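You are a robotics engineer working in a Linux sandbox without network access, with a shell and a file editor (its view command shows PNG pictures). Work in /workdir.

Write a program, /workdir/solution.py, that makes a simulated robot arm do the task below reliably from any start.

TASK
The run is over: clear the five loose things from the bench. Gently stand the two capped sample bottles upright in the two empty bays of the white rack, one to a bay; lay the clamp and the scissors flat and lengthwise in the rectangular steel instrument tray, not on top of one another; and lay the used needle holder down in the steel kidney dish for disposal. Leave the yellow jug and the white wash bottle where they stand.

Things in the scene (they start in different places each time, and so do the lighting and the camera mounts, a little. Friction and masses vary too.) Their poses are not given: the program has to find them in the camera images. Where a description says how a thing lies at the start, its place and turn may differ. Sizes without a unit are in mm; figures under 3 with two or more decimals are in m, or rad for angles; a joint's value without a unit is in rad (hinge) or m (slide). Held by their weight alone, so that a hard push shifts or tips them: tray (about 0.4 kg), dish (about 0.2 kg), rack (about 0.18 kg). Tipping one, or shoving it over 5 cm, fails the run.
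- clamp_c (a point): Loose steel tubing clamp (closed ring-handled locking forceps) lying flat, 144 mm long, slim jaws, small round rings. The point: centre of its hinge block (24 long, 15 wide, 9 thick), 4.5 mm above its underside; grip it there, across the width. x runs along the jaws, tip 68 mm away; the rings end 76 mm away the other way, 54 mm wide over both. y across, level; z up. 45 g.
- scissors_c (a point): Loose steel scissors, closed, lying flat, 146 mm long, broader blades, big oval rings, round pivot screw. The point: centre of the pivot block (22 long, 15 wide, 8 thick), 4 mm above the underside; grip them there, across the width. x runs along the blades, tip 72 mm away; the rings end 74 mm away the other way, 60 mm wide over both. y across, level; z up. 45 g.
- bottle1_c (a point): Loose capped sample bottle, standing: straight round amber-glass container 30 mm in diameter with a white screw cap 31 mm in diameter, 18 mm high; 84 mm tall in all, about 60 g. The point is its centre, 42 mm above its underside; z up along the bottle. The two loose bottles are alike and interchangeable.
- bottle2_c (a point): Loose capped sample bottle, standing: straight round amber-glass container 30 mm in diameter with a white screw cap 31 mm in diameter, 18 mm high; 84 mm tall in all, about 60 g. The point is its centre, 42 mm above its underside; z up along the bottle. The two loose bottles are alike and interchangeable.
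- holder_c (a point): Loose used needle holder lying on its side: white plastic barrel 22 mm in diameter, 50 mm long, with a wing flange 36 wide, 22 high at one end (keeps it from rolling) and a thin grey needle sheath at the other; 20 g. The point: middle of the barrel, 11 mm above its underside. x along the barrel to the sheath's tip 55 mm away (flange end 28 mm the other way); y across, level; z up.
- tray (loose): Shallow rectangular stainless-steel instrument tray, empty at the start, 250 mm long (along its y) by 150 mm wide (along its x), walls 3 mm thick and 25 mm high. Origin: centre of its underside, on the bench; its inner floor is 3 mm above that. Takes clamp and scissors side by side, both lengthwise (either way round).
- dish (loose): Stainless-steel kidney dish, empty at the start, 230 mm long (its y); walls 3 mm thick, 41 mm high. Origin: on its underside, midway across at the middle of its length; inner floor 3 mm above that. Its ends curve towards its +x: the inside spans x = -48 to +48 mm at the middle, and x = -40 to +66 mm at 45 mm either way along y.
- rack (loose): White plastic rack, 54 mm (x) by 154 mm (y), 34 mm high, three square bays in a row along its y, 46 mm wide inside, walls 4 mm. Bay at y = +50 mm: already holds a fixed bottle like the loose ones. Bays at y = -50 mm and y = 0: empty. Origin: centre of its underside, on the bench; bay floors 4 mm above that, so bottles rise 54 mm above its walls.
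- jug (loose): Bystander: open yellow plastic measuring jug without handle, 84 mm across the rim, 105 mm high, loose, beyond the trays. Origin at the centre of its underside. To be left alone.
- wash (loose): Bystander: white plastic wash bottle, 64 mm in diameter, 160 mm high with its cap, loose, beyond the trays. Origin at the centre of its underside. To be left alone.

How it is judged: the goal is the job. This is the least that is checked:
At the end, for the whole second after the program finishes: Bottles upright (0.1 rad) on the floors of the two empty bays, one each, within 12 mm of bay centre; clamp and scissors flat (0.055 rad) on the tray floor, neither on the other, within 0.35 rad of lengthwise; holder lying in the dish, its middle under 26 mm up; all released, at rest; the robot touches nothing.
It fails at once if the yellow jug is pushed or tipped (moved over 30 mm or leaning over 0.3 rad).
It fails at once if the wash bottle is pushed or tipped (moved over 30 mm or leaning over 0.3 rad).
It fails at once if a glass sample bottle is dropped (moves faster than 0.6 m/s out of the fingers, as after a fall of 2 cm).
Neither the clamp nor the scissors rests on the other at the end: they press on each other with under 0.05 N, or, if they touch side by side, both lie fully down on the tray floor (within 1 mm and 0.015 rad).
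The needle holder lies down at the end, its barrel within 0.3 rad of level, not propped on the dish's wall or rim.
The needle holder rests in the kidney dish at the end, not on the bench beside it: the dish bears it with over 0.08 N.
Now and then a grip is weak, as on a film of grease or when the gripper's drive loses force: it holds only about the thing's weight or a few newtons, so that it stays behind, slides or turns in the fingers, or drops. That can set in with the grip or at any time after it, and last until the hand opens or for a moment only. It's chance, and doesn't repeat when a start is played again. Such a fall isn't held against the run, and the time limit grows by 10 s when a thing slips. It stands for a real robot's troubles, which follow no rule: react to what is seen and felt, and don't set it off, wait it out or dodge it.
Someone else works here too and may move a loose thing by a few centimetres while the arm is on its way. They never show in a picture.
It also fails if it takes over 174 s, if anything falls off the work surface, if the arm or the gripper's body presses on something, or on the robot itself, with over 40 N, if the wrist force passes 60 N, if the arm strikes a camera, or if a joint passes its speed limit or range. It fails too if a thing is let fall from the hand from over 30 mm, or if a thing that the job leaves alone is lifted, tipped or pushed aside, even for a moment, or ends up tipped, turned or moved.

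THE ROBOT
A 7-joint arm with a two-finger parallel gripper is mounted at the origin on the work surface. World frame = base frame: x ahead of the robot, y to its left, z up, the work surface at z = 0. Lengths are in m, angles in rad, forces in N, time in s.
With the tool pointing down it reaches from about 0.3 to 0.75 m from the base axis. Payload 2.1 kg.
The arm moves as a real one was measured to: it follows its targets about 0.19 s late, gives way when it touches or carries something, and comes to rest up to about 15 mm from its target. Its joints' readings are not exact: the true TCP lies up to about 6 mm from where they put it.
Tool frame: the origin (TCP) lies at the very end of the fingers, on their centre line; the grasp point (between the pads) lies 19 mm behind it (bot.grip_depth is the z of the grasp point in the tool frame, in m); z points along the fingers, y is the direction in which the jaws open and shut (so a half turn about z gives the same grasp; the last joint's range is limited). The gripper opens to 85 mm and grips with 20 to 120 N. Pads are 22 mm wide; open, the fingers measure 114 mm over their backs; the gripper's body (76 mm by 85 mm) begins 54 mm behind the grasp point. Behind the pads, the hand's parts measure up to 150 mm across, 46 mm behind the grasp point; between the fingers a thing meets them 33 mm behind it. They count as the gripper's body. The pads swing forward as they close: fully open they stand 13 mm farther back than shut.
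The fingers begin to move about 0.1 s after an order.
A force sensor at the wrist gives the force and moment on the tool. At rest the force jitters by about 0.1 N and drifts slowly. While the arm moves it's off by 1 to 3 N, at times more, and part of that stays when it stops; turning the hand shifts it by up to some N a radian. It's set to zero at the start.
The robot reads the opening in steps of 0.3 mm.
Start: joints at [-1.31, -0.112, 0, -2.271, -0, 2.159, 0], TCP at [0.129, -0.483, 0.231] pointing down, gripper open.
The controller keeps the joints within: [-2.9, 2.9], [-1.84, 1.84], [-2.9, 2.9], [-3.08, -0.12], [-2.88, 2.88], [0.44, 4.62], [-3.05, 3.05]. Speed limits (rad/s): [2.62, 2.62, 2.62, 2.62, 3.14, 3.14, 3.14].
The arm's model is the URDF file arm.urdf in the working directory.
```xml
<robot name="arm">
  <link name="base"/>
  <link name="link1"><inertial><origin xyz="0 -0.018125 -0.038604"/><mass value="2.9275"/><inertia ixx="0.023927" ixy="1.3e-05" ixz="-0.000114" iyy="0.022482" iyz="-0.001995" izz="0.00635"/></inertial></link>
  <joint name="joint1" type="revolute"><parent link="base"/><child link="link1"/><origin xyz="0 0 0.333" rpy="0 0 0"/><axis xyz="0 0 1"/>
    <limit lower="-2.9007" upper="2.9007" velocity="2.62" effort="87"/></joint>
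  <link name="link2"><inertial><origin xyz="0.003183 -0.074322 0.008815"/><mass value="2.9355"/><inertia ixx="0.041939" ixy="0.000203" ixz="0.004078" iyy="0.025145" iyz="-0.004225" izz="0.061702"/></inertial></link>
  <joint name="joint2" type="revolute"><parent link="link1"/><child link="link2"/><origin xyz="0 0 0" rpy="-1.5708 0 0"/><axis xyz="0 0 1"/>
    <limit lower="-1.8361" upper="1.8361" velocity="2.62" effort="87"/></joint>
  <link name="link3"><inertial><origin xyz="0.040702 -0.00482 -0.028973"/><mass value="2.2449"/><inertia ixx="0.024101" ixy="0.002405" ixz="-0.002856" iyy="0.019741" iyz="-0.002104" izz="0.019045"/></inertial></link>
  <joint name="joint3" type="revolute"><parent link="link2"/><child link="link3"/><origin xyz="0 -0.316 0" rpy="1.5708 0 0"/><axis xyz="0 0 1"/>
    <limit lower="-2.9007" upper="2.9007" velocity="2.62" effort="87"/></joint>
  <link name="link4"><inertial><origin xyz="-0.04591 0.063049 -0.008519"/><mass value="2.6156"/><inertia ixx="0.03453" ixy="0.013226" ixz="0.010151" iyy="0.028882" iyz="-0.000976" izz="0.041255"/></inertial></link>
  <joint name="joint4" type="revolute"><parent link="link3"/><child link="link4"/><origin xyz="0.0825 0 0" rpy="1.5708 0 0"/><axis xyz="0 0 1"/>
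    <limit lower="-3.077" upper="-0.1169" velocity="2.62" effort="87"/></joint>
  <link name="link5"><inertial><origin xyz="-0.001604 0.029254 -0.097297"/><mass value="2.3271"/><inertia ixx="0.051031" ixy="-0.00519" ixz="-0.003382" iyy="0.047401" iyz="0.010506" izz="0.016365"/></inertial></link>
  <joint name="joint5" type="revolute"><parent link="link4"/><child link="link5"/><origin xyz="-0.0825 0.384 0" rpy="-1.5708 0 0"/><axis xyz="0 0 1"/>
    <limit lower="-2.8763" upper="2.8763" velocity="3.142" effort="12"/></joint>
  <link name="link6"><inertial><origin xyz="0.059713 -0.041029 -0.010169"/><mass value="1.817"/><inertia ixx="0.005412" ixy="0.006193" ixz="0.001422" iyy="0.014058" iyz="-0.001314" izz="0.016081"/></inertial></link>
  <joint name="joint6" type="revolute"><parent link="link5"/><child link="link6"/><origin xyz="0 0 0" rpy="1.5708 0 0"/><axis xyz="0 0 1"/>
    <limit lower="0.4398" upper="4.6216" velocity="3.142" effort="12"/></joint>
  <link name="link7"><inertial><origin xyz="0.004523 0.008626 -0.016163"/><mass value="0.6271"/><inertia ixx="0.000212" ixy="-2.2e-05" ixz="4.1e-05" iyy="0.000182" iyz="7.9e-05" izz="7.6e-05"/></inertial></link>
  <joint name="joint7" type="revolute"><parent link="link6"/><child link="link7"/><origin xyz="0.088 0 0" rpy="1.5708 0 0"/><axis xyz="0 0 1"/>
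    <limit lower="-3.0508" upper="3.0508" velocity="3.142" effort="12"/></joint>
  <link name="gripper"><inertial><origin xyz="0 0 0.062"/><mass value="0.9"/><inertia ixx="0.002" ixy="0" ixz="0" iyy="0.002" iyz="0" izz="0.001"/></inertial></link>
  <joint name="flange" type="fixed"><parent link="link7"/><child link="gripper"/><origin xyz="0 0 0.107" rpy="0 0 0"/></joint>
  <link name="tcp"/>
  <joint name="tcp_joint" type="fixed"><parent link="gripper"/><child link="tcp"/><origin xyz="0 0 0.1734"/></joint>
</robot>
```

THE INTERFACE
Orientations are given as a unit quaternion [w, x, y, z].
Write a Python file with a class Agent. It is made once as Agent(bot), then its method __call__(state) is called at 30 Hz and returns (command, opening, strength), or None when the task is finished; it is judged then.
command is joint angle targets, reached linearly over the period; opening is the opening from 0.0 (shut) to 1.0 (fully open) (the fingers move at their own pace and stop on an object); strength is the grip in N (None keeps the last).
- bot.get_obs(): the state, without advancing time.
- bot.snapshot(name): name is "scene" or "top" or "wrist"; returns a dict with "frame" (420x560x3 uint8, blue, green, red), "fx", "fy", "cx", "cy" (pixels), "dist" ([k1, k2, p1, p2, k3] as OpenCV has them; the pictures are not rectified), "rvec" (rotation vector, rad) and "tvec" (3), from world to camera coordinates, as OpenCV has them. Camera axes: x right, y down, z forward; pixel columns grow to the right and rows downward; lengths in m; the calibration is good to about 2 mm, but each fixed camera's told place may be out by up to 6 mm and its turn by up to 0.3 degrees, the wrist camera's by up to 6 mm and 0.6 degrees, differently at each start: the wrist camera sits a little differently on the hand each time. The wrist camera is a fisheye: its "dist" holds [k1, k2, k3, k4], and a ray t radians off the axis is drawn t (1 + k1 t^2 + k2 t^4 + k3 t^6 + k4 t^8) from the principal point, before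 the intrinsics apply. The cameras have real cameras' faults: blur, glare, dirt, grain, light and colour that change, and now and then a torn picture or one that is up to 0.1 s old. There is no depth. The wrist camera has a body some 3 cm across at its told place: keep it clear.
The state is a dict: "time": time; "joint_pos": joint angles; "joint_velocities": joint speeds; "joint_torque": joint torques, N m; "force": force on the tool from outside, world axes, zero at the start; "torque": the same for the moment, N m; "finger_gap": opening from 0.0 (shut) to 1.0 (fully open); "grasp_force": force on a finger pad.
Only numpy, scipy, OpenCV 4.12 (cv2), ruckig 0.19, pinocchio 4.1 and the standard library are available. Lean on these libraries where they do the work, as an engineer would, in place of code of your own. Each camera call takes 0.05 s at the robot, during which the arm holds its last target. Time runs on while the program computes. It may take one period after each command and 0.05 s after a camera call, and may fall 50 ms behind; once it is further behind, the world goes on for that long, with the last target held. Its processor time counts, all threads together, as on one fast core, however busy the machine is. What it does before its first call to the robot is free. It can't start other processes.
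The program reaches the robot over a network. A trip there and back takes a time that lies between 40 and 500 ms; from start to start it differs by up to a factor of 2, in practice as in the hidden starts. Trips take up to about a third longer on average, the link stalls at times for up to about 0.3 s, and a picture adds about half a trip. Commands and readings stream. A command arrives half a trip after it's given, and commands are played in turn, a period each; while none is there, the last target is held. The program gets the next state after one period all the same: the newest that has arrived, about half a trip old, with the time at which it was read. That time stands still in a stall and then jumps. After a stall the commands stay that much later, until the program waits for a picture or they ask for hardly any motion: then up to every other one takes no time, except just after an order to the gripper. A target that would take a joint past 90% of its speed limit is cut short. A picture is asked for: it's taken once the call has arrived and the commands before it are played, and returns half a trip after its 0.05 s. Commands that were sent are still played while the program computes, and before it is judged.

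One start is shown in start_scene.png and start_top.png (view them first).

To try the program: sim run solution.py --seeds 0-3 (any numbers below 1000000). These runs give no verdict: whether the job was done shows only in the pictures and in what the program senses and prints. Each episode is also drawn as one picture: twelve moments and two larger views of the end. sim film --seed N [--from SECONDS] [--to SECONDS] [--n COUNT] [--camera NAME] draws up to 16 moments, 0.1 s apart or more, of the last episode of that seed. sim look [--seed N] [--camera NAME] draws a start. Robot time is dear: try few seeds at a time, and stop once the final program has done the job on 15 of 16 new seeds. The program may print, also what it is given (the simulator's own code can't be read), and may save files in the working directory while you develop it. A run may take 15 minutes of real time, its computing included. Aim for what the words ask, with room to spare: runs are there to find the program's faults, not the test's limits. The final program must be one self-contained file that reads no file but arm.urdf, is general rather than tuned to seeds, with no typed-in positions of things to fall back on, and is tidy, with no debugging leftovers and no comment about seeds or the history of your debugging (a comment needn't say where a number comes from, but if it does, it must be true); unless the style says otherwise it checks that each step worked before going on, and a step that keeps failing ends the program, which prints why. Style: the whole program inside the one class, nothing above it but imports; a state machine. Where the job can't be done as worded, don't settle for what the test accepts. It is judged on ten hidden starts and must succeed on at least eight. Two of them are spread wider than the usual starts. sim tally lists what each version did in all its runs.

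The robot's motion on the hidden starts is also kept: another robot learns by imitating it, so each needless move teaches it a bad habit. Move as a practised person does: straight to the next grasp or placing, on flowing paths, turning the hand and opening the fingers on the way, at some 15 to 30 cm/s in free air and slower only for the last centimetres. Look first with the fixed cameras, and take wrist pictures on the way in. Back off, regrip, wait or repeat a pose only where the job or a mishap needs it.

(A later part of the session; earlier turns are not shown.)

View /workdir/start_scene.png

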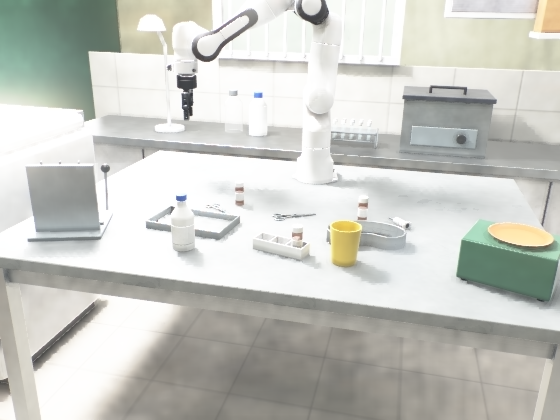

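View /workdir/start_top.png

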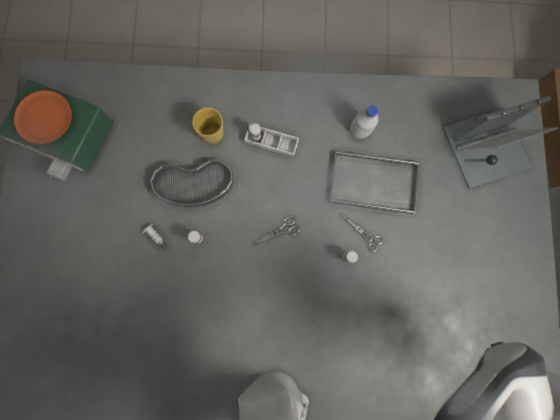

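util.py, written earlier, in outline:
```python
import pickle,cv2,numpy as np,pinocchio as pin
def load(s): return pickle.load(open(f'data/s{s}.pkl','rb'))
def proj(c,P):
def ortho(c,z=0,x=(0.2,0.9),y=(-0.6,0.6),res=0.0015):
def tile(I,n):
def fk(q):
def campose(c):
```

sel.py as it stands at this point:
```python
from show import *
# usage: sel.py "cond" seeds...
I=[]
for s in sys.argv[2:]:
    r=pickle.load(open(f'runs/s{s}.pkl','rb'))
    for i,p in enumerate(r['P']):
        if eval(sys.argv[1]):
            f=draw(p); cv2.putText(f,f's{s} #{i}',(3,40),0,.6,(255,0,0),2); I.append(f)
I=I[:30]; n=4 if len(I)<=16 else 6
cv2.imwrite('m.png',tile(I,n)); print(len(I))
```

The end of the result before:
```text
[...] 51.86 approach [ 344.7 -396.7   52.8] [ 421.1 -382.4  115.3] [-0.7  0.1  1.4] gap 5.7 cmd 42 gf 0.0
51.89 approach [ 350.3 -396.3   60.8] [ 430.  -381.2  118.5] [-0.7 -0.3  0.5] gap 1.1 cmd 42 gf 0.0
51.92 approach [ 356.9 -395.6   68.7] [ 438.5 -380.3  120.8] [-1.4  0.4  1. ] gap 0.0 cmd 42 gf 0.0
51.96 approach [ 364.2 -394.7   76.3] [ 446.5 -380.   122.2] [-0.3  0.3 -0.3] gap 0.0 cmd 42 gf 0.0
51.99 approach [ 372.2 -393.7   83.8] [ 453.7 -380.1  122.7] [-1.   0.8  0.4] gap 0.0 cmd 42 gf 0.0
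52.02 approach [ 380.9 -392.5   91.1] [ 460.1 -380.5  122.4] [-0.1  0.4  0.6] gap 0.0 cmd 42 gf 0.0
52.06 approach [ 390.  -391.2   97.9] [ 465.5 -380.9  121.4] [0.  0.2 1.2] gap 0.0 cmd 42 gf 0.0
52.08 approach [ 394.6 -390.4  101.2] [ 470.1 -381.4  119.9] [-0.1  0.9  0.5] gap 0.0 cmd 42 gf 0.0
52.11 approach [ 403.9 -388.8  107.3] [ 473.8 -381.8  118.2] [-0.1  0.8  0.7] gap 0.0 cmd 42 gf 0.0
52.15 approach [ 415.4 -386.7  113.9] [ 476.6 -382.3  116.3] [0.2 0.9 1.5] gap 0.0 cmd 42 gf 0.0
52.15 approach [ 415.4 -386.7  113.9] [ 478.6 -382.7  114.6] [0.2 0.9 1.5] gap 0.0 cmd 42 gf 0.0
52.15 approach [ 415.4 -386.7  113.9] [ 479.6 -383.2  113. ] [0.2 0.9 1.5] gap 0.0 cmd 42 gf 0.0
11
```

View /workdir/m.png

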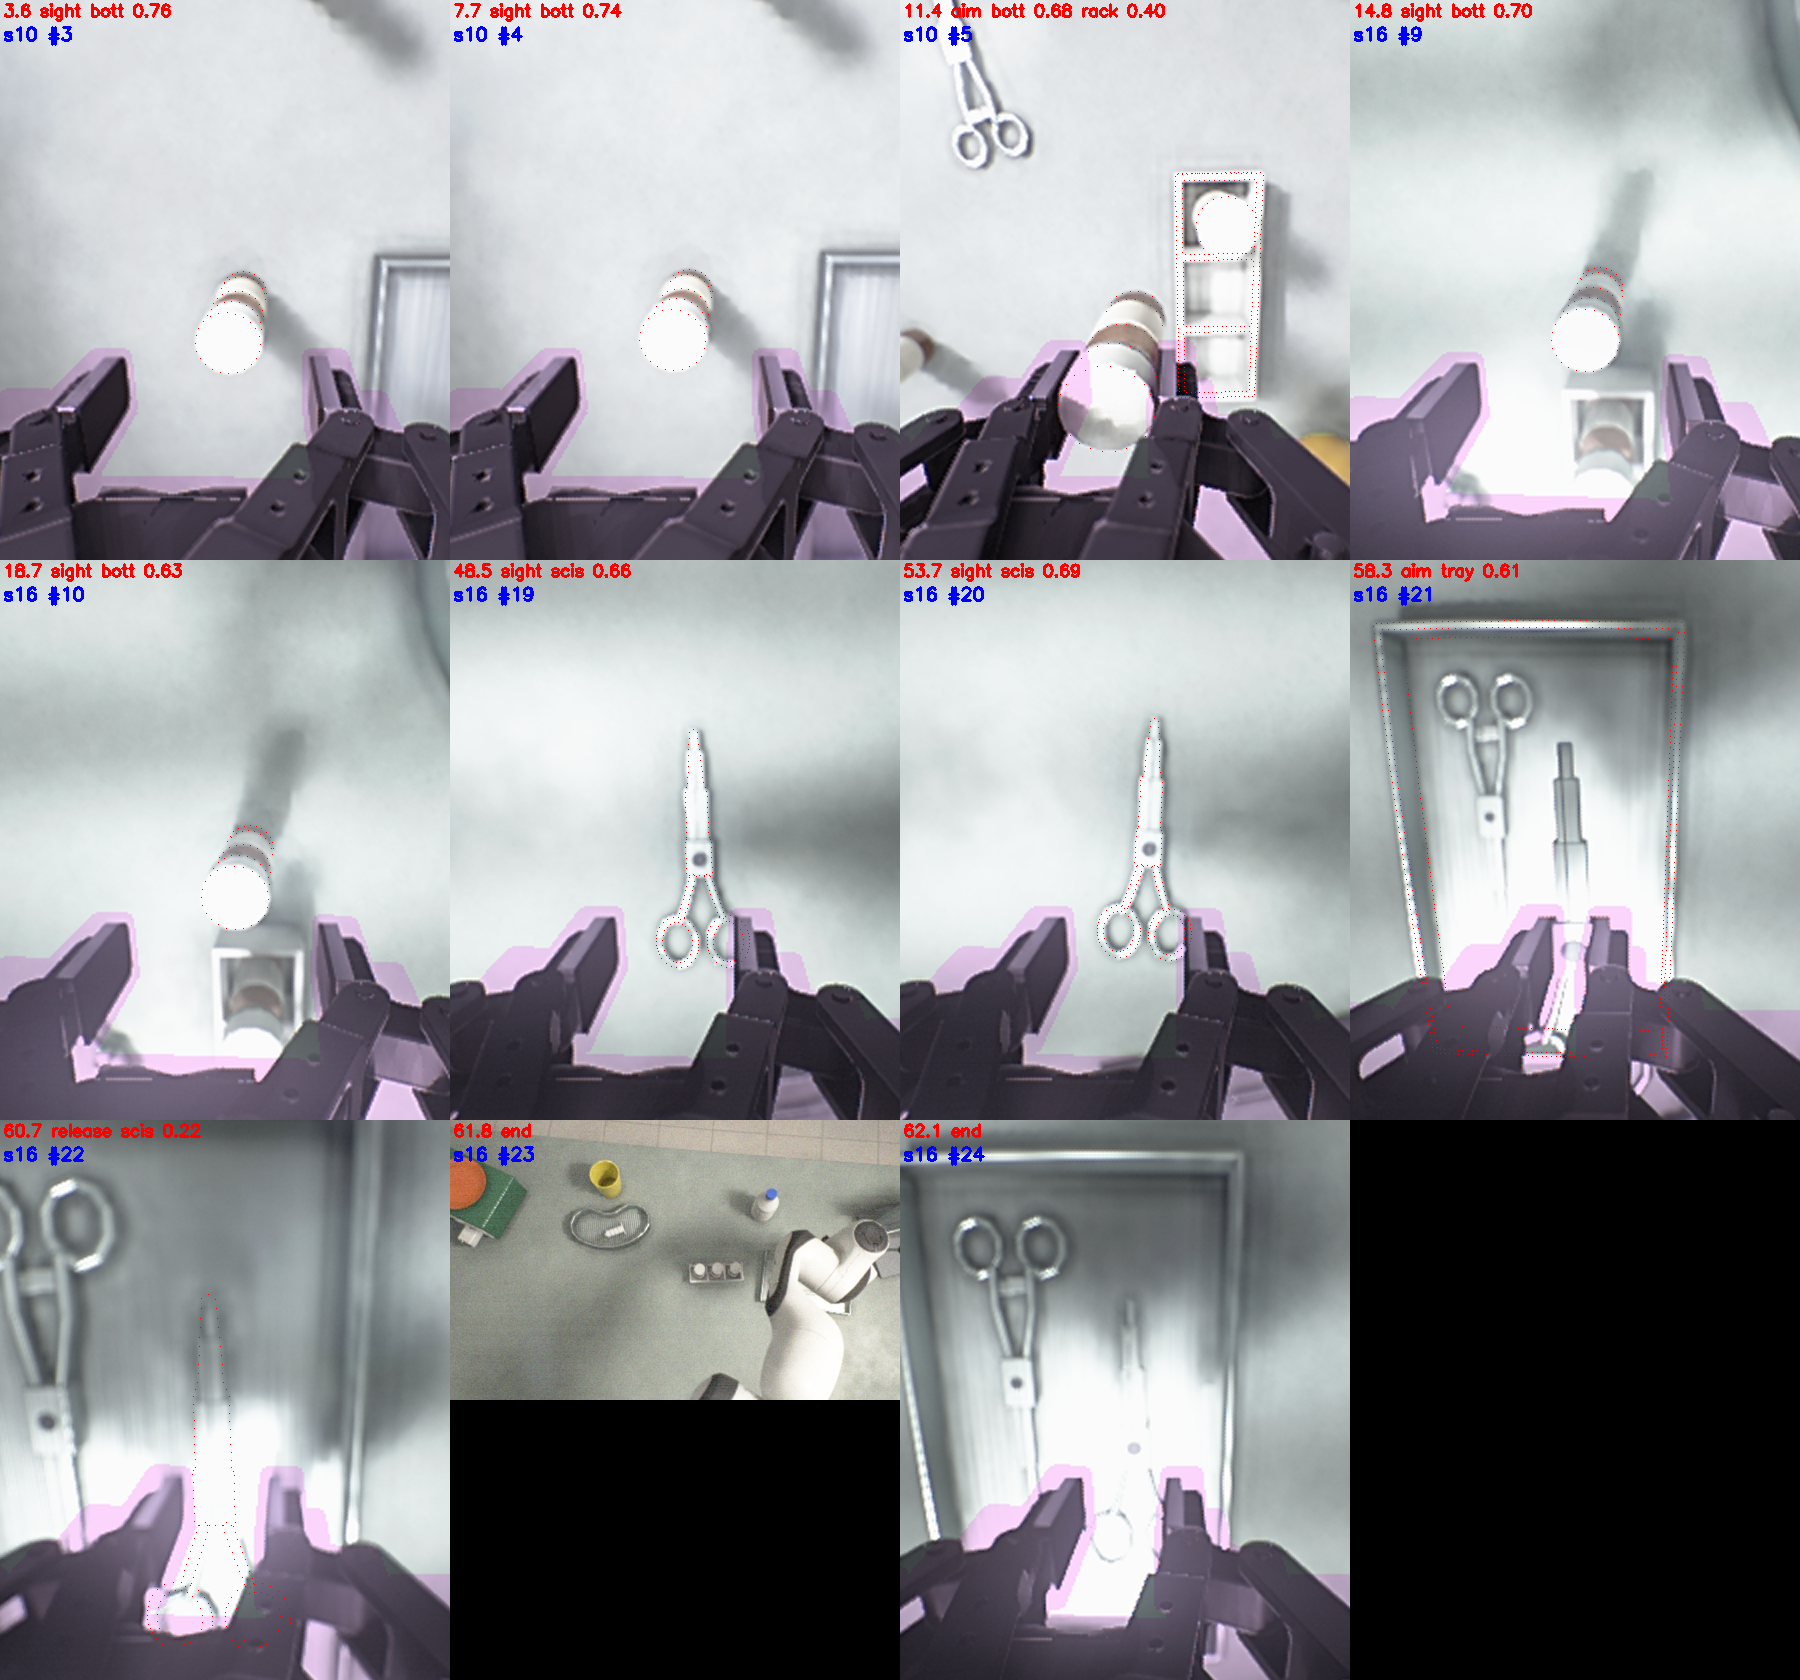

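```bash
cd /workdir; cat > weak.py <<'E'
from util import *
import sys
for s in sys.argv[1:]:
    r=pickle.load(open(f'runs/s{s}.pkl','rb')); L=r['L']; run=[]; t0=0
    for i,l in enumerate(L):
        if l[5]=='carry' and L[i-1][5]=='grip': t0=l[0]['time']
        if l[5] in('carry','aim','lower') and l[0]['grasp_force']<27: run.append(l)
        elif run:
            print(s,f"t={run[0][0]['time']:.1f} (+{run[0][0]['time']-t0:.2f}) dur {len(run)/30:.2f} F {np.median([x[0]['grasp_force'] for x in run]):.1f} gap {run[0][0]['finger_gap']*85:.0f} -> {l[5]}"); run=[]
E
python weak.py $(seq 1 17); python sel.py "p['state']=='release' and p['kind']!='bottle'" 10 11 12 13 14 15 16 17
```

View /workdir/m.png

View /workdir/pics/film_51_15.png

```text
6 t=22.9 (+0.18) dur 3.83 F 8.5 gap 15 -> release
10 t=5.3 (+0.21) dur 0.60 F 2.5 gap 30 -> approach
10 t=17.9 (+0.21) dur 0.53 F 4.2 gap 30 -> approach
12 t=44.5 (+1.52) dur 0.07 F 7.3 gap 15 -> carry
15 t=5.7 (+0.22) dur 4.80 F 16.0 gap 30 -> release
15 t=34.7 (+1.00) dur 2.37 F 2.9 gap 22 -> release
15 t=45.0 (+0.18) dur 3.67 F 14.5 gap 14 -> release
16 t=16.5 (+0.20) dur 0.50 F 1.1 gap 30 -> approach
16 t=51.3 (+0.17) dur 0.57 F 6.6 gap 15 -> approach
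17 t=51.6 (+4.61) dur 0.37 F 11.4 gap 15 -> release
24
```

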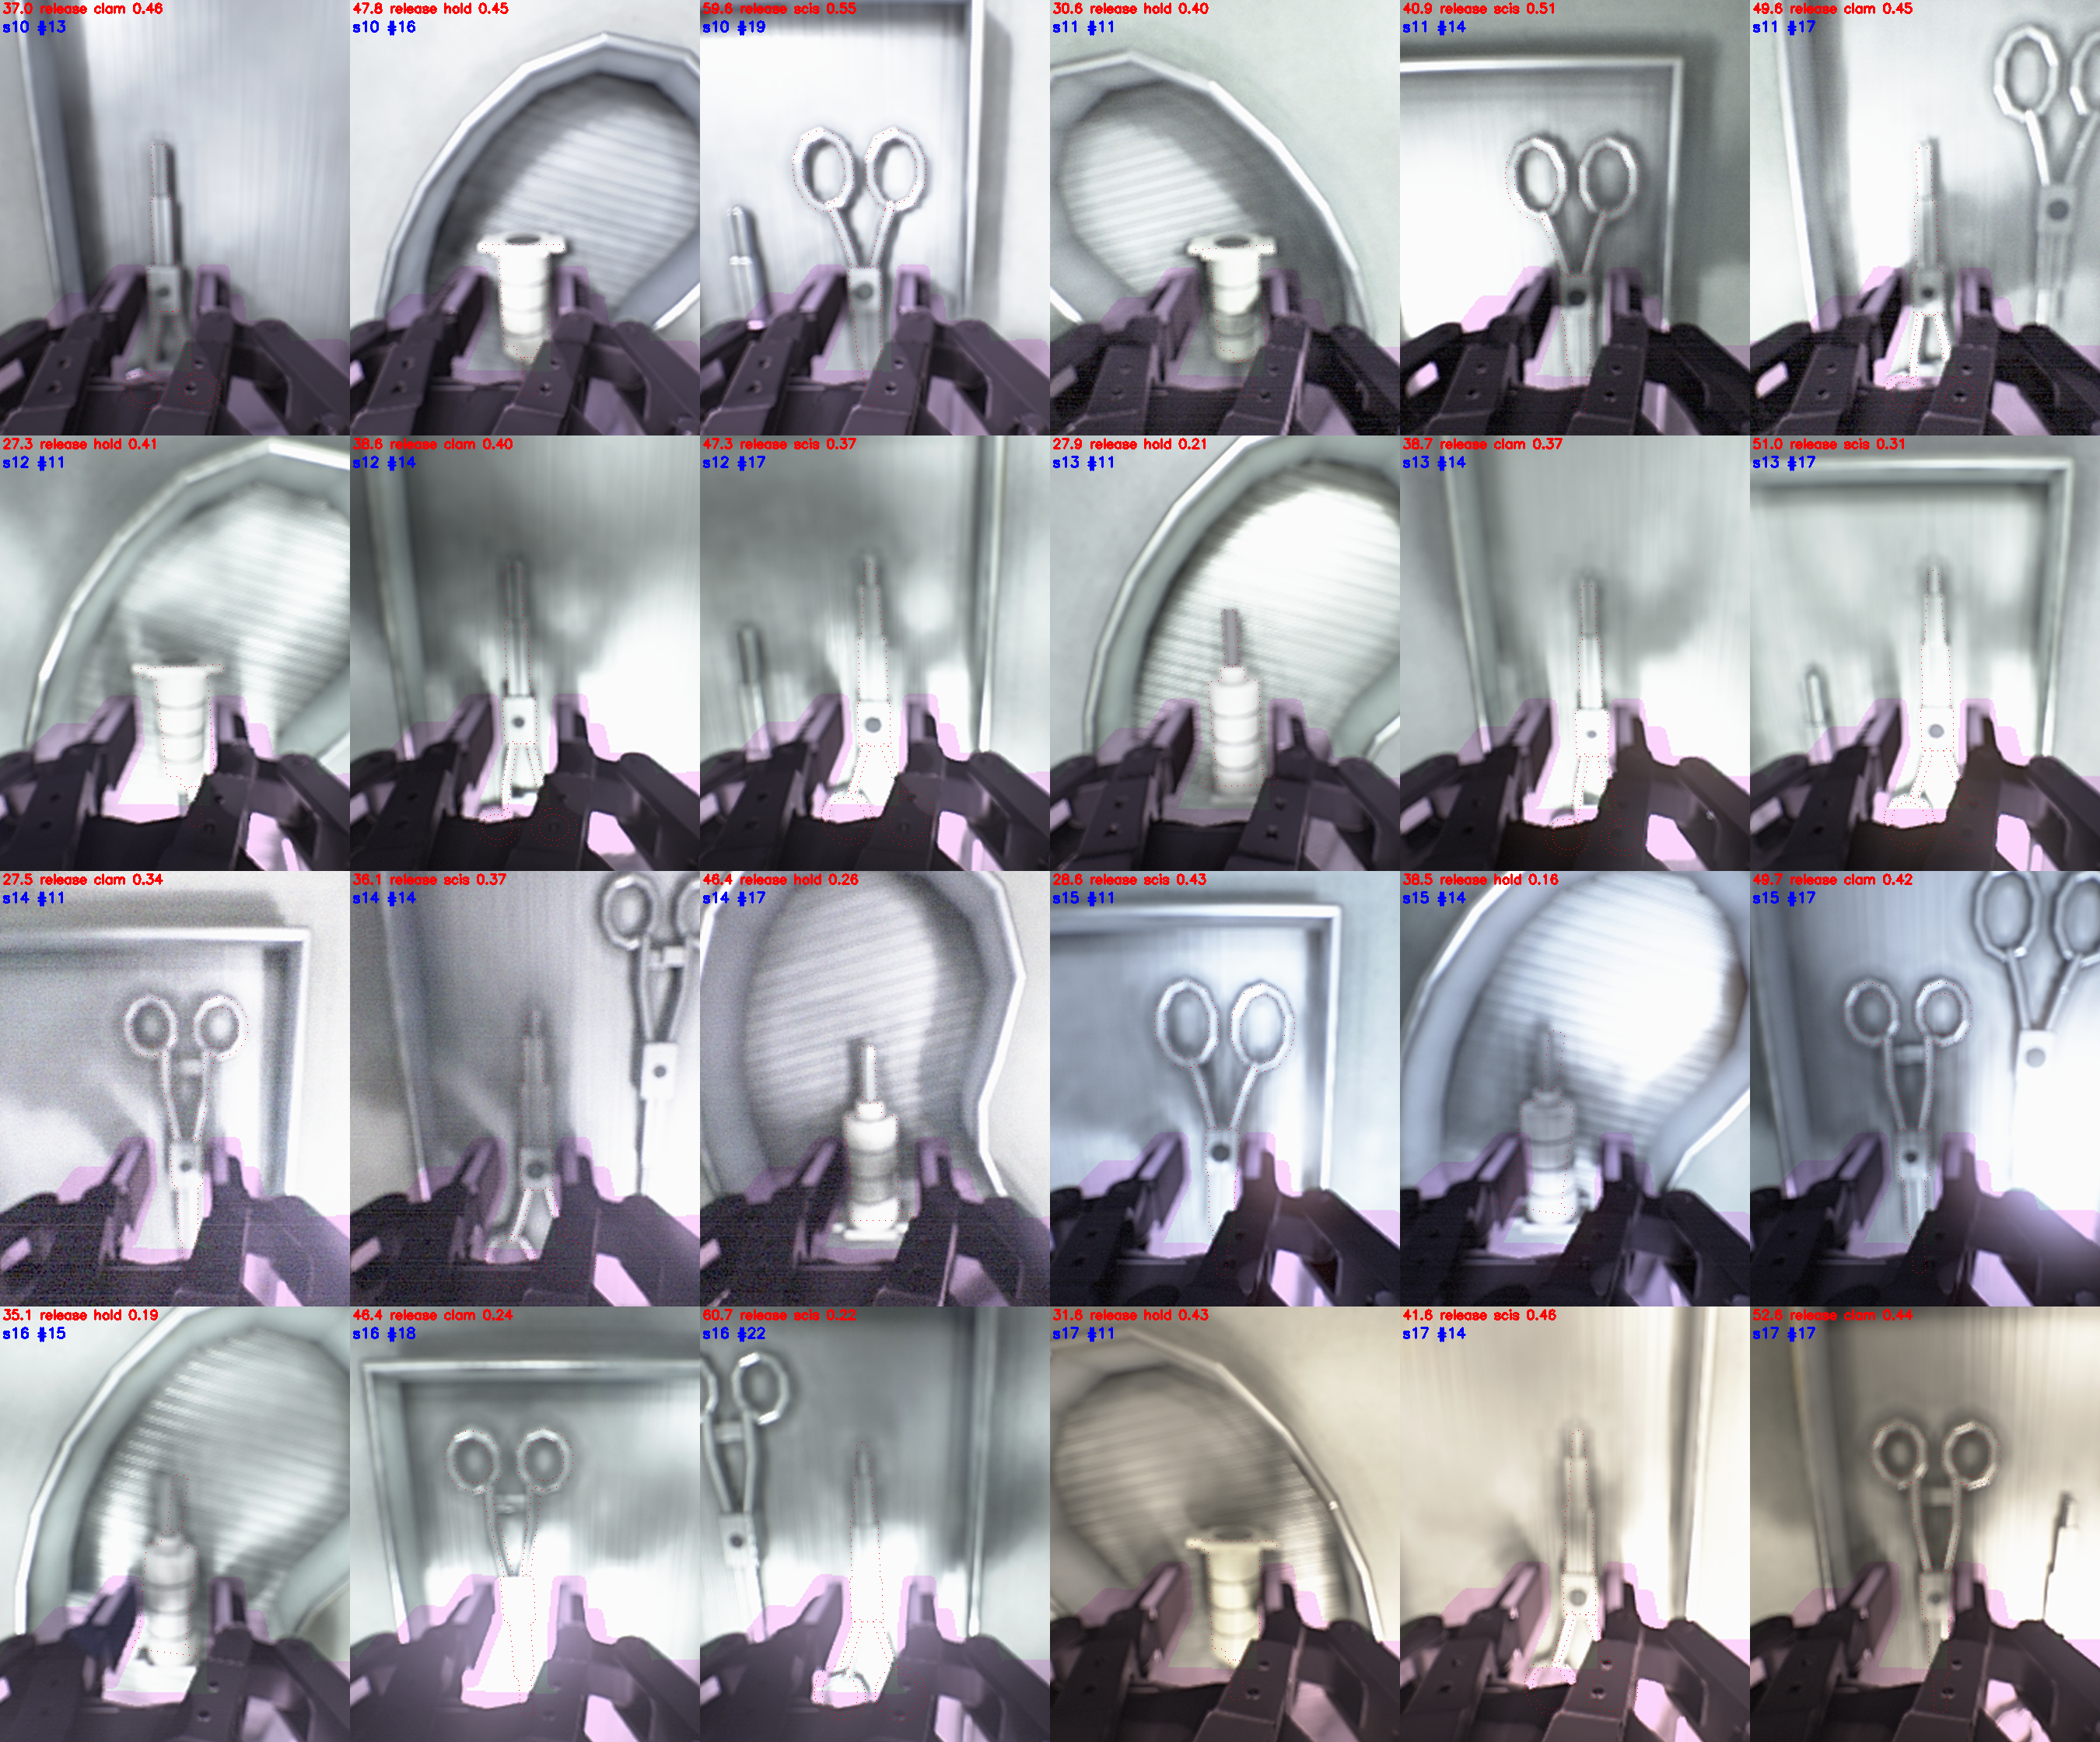

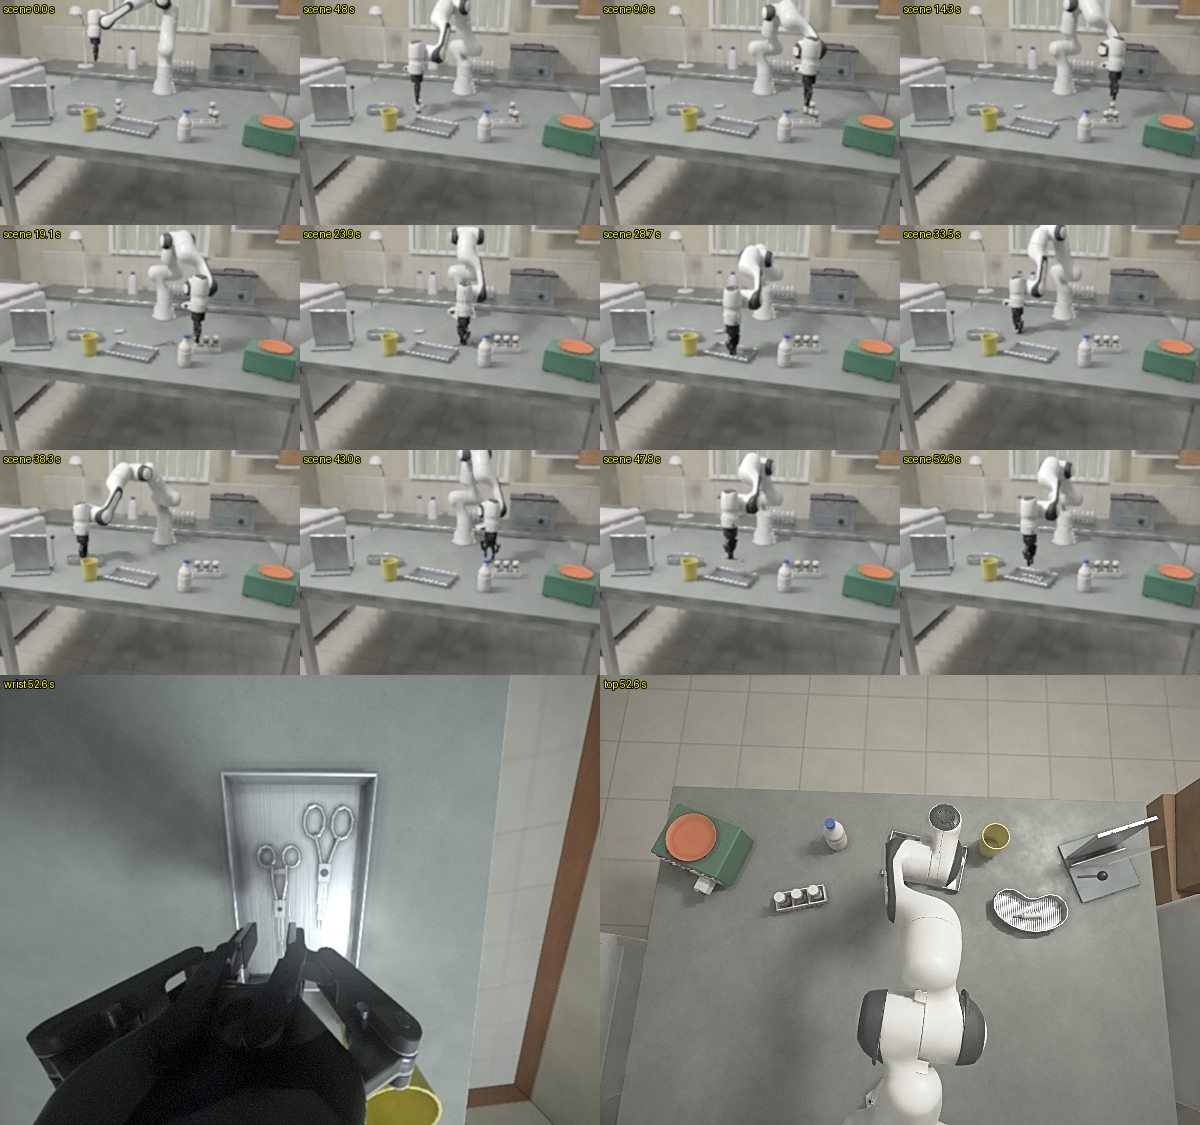

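```bash
cd /workdir; cat > stats.py <<'E'
from util import *
import sys
np.set_printoptions(precision=2,suppress=True,linewidth=220)
S={}; add=lambda k,v:S.setdefault(k,[]).append(v)
for s in sys.argv[1:]:
    r=pickle.load(open(f'runs/s{s}.pkl','rb')); L=r['L']; z=lambda i:fk(L[min(i,len(L)-1)][0]['joint_pos'])[2,3]*1e3
    for p in r['P']:
        for k in {f[0] for f in p['fits']}:
            if p['state'] in('sight','aim','release') and (k==p['kind'] or k in('rack','tray','dish')): add(p['state']+' '+k,max(f[2] for f in p['fits'] if f[0]==k))
    for i,t,st,k in r['EV']:
        if st=='grip' and k!='bottle': add('touch',z(i))
        if st=='carry' and L[i-1][5]=='grip': g=z(i); add('gap '+k,L[i][0]['finger_gap']*85)
        if st=='release':
            add('place-grasp '+('b' if k=='bottle' else 'f'),z(i)-g); add('xyerr',1e3*np.hypot(*(fk(L[i][0]['joint_pos'])[:2,3]-L[i][3][:2])))
for k in sorted(S): v=np.sort(S[k]); print(f'{k:18s}',len(v),v[:4],np.median(v).round(2),v[-3:])
E
python stats.py 2 5 7 9 $(seq 10 17); sed -n 1,330p solution.py
```

```text
aim bottle         24 [0.47 0.47 0.48 0.5 ] 0.61 [0.79 0.81 0.82]
aim clamp          4 [0.27 0.3  0.33 0.36] 0.32 [0.3  0.33 0.36]
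aim dish           12 [0.41 0.42 0.44 0.48] 0.5 [0.54 0.59 0.6 ]
aim holder         4 [0.17 0.23 0.28 0.34] 0.25 [0.23 0.28 0.34]
aim rack           24 [0.38 0.4  0.4  0.43] 0.51 [0.61 0.62 0.63]
aim scissors       4 [0.17 0.2  0.27 0.34] 0.24 [0.2  0.27 0.34]
aim tray           24 [0.27 0.45 0.47 0.51] 0.6 [0.71 0.73 0.78]
gap bottle         27 [29.56 29.56 29.56 29.56] 29.56 [29.56 29.56 29.56]
gap clamp          12 [13.69 13.69 13.69 13.69] 13.69 [13.69 13.69 13.69]
gap holder         12 [20.53 20.53 20.53 20.53] 20.53 [20.53 20.53 20.53]
gap scissors       13 [13.41 13.41 13.41 13.41] 13.41 [13.69 13.69 13.69]
place-grasp b      24 [0.39 4.17 4.2  4.22] 4.66 [5.16 5.32 5.35]
place-grasp f      36 [2.6  2.82 2.87 2.92] 3.44 [4.2  4.2  7.44]
release bottle     24 [0.28 0.35 0.38 0.39] 0.5 [0.58 0.58 0.64]
release clamp      12 [0.24 0.34 0.34 0.37] 0.41 [0.45 0.45 0.46]
release holder     12 [0.16 0.19 0.21 0.26] 0.35 [0.43 0.45 0.45]
release scissors   12 [0.22 0.31 0.34 0.37] 0.45 [0.51 0.51 0.55]
sight bottle       27 [0.49 0.55 0.57 0.6 ] 0.71 [0.8  0.81 0.82]
sight clamp        12 [0.45 0.48 0.48 0.51] 0.68 [0.71 0.72 0.75]
sight holder       12 [0.55 0.58 0.6  0.63] 0.65 [0.7 0.7 0.7]
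sight scissors     13 [0.42 0.45 0.49 0.51] 0.66 [0.71 0.75 0.76]
touch              37 [-1.69 -1.5  -1.5  -1.45] -0.57 [0.12 0.18 0.21]
xyerr              60 [0.22 0.26 0.27 0.27] 0.87 [1.92 2.05 2.21]
import itertools

import cv2
import numpy as np
import pinocchio as pin
import ruckig


class Agent:
    """Clears the bench: bottles to the rack, clamp and scissors to the tray, needle holder to the dish.

    A state machine. Each state is a generator that yields once per control period and returns the name
    of the next state:

        survey > choose > approach > sight > reach > grip > carry > aim > lower > release > choose ... > finish

    A failed check leads back to `approach` or `carry`, through `recover` when the thing has left the
    fingers and through `seek` when it is not where it was expected. Poses on the bench are (x, y, yaw).
    """

    DT = 1 / 30
    MAX_SETBACKS = 6                      # for one thing
    BENCH = (0.20, 0.80, -0.58, 0.58)     # the part that is searched: x from, to, y from, to
    INNER_REACH, OUTER_REACH = 0.28, 0.79
    SPEED, TOUCH_SPEED, TURN_SPEED = 0.28, 0.025, 1.5

    # The arm behaves as a spring and damper in the joints plus one at the flange, with dry friction in
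    # the joints and some weight at the hand that the URDF lacks. Fitted to its torque readings.
    JOINT_SPRING = np.diag([40.0, 30, 50, 25, 35, 25, 10])
    JOINT_DAMPER = np.diag([4.0, 6, 5, 5, 3, 2, 1])
    FLANGE_SPRING = np.diag([400.0] * 3 + [15.0] * 3)
    FLANGE_DAMPER = np.diag([37.0] * 3 + [2.0] * 3)
    FRICTION = np.array([0.8, 0.95, 0.0, 0.72, 0.0, 0.66, 0.29])
    ROTORS = np.diag([0.12, 0.3, 0.1, 0.05, 0.05, 0.05, 0.04])
    EXTRA_WEIGHT = 2.1

    # width: where it is gripped; opening: of the jaws on the way in; grasp: height of the fingertips (0: on
    # the bench); radius: reach from the grasp; found, seen: match scores that count from afar and from close by.
    INSTRUMENT = dict(home="tray", width=0.015, opening=0.042, grasp=0.0, top=0.009, radius=0.08, found=0.3, seen=0.33)
    KINDS = {
        "bottle": dict(home="rack", width=0.031, opening=0.066, grasp=0.054, top=0.084, radius=0.016,
                       found=0.55, seen=0.3),
        "holder": dict(home="dish", width=0.022, opening=0.048, grasp=0.0, top=0.022, radius=0.055,
                       found=0.45, seen=0.35),
        "clamp": INSTRUMENT,
        "scissors": INSTRUMENT,
        "rack": dict(floor=0.004, top=0.034, found=0.22, seen=0.28),
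        "tray": dict(floor=0.003, top=0.025, found=0.18, seen=0.25),
        "dish": dict(floor=0.003, top=0.041, found=0.16, seen=0.25),
    }
    LEAST_IN_SIGHT = 0.6                  # a match loses score when less of the outline than this is in sight
    JAW = 0.085
    GRIP_FORCE, LIGHT_GRIP = 35.0, 20.0
    RELEASE_PLAY = 0.014

    def __init__(self, bot):
        cv2.setNumThreads(1)
        self.bot = bot
        self.model = pin.buildModelFromUrdf("arm.urdf")
        self.data = self.model.createData()
        self.tcp, self.flange = self.model.getFrameId("tcp"), self.model.getFrameId("gripper")
        self.shapes = self.make_shapes()

        self.level = self.make_axes(3)        # x, y, yaw of the hand
        self.height = self.make_axes(1)
        self.q = self.dq = None               # where the joints should be, and how fast they should go
        self.drag = np.zeros(7)               # -1 to 1: which way each joint is working against friction
        self.trim = np.zeros(2)               # level push that takes out the remaining position error
        self.still = 0                        # periods since the level motion ended
        self.opening, self.strength = self.JAW, self.GRIP_FORCE
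        self.bench_z = 0.0                    # the height that the joint readings give to the bench

        self.mount = np.zeros(4)              # wrist camera's error in its own frame: x, y, z, roll
        self.homes = {kind: self.make_thing(kind) for kind in ("tray", "dish", "rack")}
        self.things = [self.make_thing(kind) for kind in ("bottle", "bottle", "holder", "scissors", "clamp")]
        self.bystanders = np.zeros((0, 4))
        self.thing = self.home = self.target = None
        self.holding = False
        self.in_hand, self.grasp_z = np.zeros(3), 0.0

        self.obs = None
        self.state, self.steps = None, None
        self.enter("survey")

    def __call__(self, state):
        self.obs = state
        if self.q is None:
            self.start_motion()
        if self.holding and self.gap() < self.spec("width") - 0.006:
            self.enter(self.setback("it left the fingers", "recover"))
        while self.state != "done":
            try:
                next(self.steps)
                return self.command(), self.opening / self.JAW, self.strength
            except StopIteration as end:
                self.enter(end.value)
        return None

    def enter(self, state):
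        self.state = state
        if state != "done":
            self.steps = getattr(self, "state_" + state)()

    def setback(self, why, retry):
        """Note a failed check; the next state is `retry` unless this thing keeps failing."""
        self.holding = self.holding and retry != "recover"
        self.thing["setbacks"] += 1
        print(f"{self.obs['time']:.1f} s, {self.thing['kind']}: {why}")
        if self.thing["setbacks"] <= self.MAX_SETBACKS:
            return retry
        print(f"Giving up: the {self.thing['kind']} keeps failing.")
        return "finish"

    @staticmethod
    def make_thing(kind):
        """What is known of a thing or container; `close` says that the wrist camera has fixed its pose."""
        return dict(kind=kind, pose=None, score=-1.0, close=False, ruled_out=[], placed=False, setbacks=0)

    def spec(self, name):
        return self.KINDS[self.thing["kind"]][name]

    # ------------------------------------------------------------------ states

    def state_survey(self):
        """Find everything with the fixed cameras, and the wrist camera's true place on the hand."""
        if not any(self.calibrate_wrist(self.picture("wrist")) for _ in range(5)):
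            print("Giving up: the wrist camera does not show the fingers.")
            return "done"
        side = self.picture("scene")
        for _ in range(4):                    # again only if glare or a torn picture leaves doubt
            top = self.picture("top")
            self.bystanders = self.find_bystanders(top)
            sure = True
            for thing in [*self.homes.values(), *self.things]:
                sure &= self.find(thing, top, side)
                self.blank_thing(top, thing["kind"], thing["pose"])
            if sure:
                break
        return "choose"
        yield

    def state_choose(self):
        """Take the bottles first, as they stand in the hand's way, and always the nearest thing."""
        left = [thing for thing in self.things if not thing["placed"]]
        if not left:
            print(f"{self.obs['time']:.1f} s: all five things are put away.")
            return "finish"
        here = self.hand()[:2]
        self.thing = min(left, key=lambda t: (t["kind"] != "bottle", np.linalg.norm(t["pose"][:2] - here)))
        self.home = self.homes[self.spec("home")]
        return "approach"
        yield

    def state_approach(self):
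        self.target = self.plan_grasp()
        yield from self.travel(self.target, max(self.spec("top") + 0.035, 0.10), self.spec("opening"))
        return "sight"

    def state_sight(self):
        """Fix the thing's pose from close by; it may have been moved."""
        for span in (0.06, 0.13):
            if self.spot_thing(self.picture("wrist"), span):
                break
        else:
            return self.setback("not where it was expected", "seek")
        if self.thing["setbacks"] and self.is_home():
            self.thing["placed"] = True
            return "choose"
        seen_from, self.target = self.target, self.plan_grasp()
        if np.linalg.norm((self.target - seen_from) * [1, 1, 0.1]) > 0.09:
            return self.setback("it has moved a long way", "approach")
        return "reach"
        yield

    def state_reach(self):
        """Come down round the thing; for a lying one, until the fingertips touch what it lies on."""
        lying, swing = self.spec("grasp") == 0, self.swing(self.spec("opening"))
        goal = self.bench_z + (-swing if lying else self.spec("grasp"))
        touch = yield from self.descend(self.target, self.spec("top") + 0.015, goal, feel=lying)
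        if touch is not None and touch > goal + 0.0075:
            return self.setback("the fingers landed on something", "approach")
        if lying and touch is not None:
            self.bench_z = touch + swing
            self.move_z(self.bench_z + 0.001)     # just clear, so that the closing pads do not scrape
            while self.height["time_left"] > 0.15 or self.hand_z() < touch:
                yield
        return "grip"

    def state_grip(self):
        """Close the jaws; they must stop at the thing's width, and press."""
        self.opening, self.strength = 0.0, self.GRIP_FORCE
        start, stopped, since = self.gap(), self.gap(), self.obs["time"]
        while self.obs["time"] - since < (0.25 if stopped < start - 0.004 else 1.5):
            yield
            if self.gap() < stopped - 0.0005:
                stopped, since = self.gap(), self.obs["time"]
            elif stopped < start - 0.004 and self.obs["grasp_force"] > 0.6 * self.GRIP_FORCE:
                break
        gap, force = self.gap(), self.obs["grasp_force"]
        if abs(gap - self.spec("width") + 0.001) > 0.0035 or force < 0.25 * self.GRIP_FORCE:
            yield from self.open_jaws(self.spec("opening"))
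            return self.setback(f"the jaws closed to {gap * 1e3:.0f} mm with {force:.0f} N", "approach")
        hand, self.grasp_z = self.hand_read()
        offset = self.relative(hand, self.thing["pose"])
        self.in_hand = np.array([offset[0], 0.0, np.pi * round(offset[2] / np.pi) * (self.spec("grasp") == 0)])
        self.holding = True
        return "carry"

    def state_carry(self):
        lookout = self.plan_place()
        if self.thing["kind"] == "bottle":    # stop short, or the bottle would hide its bay from the camera
            from_left = self.relative(lookout, self.hand())[1] > 0
            lookout = self.compose(lookout, [0.0, 0.06 if from_left else -0.045, 0.0])
        yield from self.travel(lookout, self.grasp_z + 0.10, 0.0)
        return "aim"

    def state_aim(self):
        """Fix the container's pose from close by, and how the thing sits in the fingers."""
        for span in (0.06, 0.11):
            view = self.picture("wrist")
            self.check_load(view)
            if self.spot_home(view, span):
                break
        else:
            return self.setback(f"the {self.home['kind']} is not where it was expected", "seek")
        seen_from, self.target = self.hand(), self.plan_place()
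        if np.linalg.norm((self.target - seen_from)[:2]) > 0.10:
            return self.setback(f"the {self.home['kind']} has moved a long way", "carry")
        return "lower"
        yield

    def state_lower(self):
        """Lower the thing until it is felt to rest on the container's floor."""
        home = self.KINDS[self.home["kind"]]
        floor = self.grasp_z + home["floor"]
        touch = yield from self.descend(self.target, floor + home["top"] + 0.01, floor, feel=True)
        if touch is not None and touch > floor + 0.009 and self.spec("grasp") == 0:
            print(f"{self.obs['time']:.1f} s, {self.thing['kind']}: one end is down first, easing it flat")
            self.strength = self.LIGHT_GRIP
            touch = yield from self.press(floor)
        if touch is None:
            return self.setback("no floor was felt", "carry")
        if touch > floor + (0.009 if self.spec("grasp") == 0 else 0.016):
            return self.setback(f"it met something {(touch - floor) * 1e3:.0f} mm above the floor", "carry")
        self.move_z(touch)
        return "release"

    def state_release(self):
        """Let go, and see while the jaws open that the thing stays as it was put."""
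        self.holding = False
        self.thing["pose"] = self.compose(self.hand_read()[0], self.in_hand)
        self.opening = self.spec("width") + self.RELEASE_PLAY
        for _ in range(8):
            yield
        view = self.picture("wrist")
        yield from self.open_jaws(self.opening)
        pose, score = self.refine(view, self.thing["kind"], self.thing["pose"], self.KINDS[self.home["kind"]]["floor"])
        print("rel", self.thing["kind"], round(score, 2), (self.relative(self.thing["pose"], pose) * 1e3).round(1), (self.relative(self.home["pose"], self.thing["pose"]) * 1e3).round(1))
        if score < 0.4 * self.spec("seen") or not self.is_home():
            return self.setback("it is not seen to lie as it should", "approach")
        self.thing["placed"] = True
        return "choose"


    def state_recover(self):
        """The thing has slipped out: stop, and look for it where that happened."""
        self.thing["pose"] = self.compose(self.hand_read()[0], self.in_hand)
        return "approach"
        yield

    def state_seek(self):
        """Search the whole bench: with the arm out of the fixed cameras' way, then with the wrist camera."""
        lost = self.home if self.holding else self.thing
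        lost["ruled_out"].append(lost["pose"])
        lost.update(score=-1.0, close=False)
        side = np.copysign(1.0, self.hand()[1])
        for camera, bearing in (("top", 1.3 * side), ("wrist", 0.5 * side), ("wrist", -0.5 * side)):
            station = np.array([0.5 * np.cos(bearing), 0.5 * np.sin(bearing), bearing])
            yield from self.travel(station, 0.28, self.opening)
            for _ in range(2):
                view = self.picture(camera)
                for x, y, radius, height in self.bystanders:
                    self.blank_cylinder(view, x, y, radius, height)
                for other in [*self.homes.values(), *self.things]:
                    if other is not lost and other is not self.thing:
                        self.blank_thing(view, other["kind"], other["pose"])
                if self.find(lost, view):
                    return "carry" if self.holding else "approach"
        return "carry" if self.holding else "approach"

    def state_finish(self):
        """Rise clear of everything and stop."""
        self.holding = False
        self.move_level(self.hand())
        self.move_z(max(self.hand_z(), self.spec("top") + 0.06))
        while not (self.level["arrived"] and self.height["arrived"]):
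            yield
        return "done"

    # ------------------------------------------------------------------ moves

    def travel(self, goal, z, opening):
        """Rise, cross to `goal` and settle to the height z, in one arc that clears all on the way."""
        here = self.hand()
        way = goal[:2] - here[:2]
        length = np.linalg.norm(way) + 1e-6
        leave = self.safe_height(here[:2], here[:2] + way * min(1.0, 0.03 / length)) - 0.02
        crest = max(z, self.safe_height(here[:2], goal[:2])) + min(0.025, 0.08 * length)
        self.move_level(here)
        self.move_z(max(crest, self.hand_z()))
        while self.hand_z() < leave:
            yield
        self.move_level(goal)
        self.opening, aim = opening, None
        while not (aim is not None and self.level["arrived"] and self.height["arrived"]):
            yield
            clear = max(z, self.safe_height(self.hand()[:2], goal[:2]))
            if clear != aim and (aim is not None or self.height["arrived"]):
                aim, time = clear, max(self.level["time_left"] - 0.2, 0.25)
                self.move_z(aim, np.clip(abs(self.hand_z() - aim) / time, 0.01, 0.2))

    def descend(self, goal, line_up_z, z, feel):
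        """Line up with `goal` above `line_up_z` and come down to z, or if `feel`, on until something is felt.

        Returns the height read at the first touch, or None if there was none.
        """
        self.move_level(goal)
        yield
        while self.level["time_left"] > 0.25 + max(self.hand_z() - line_up_z, 0.0) / 0.17:
            yield
```

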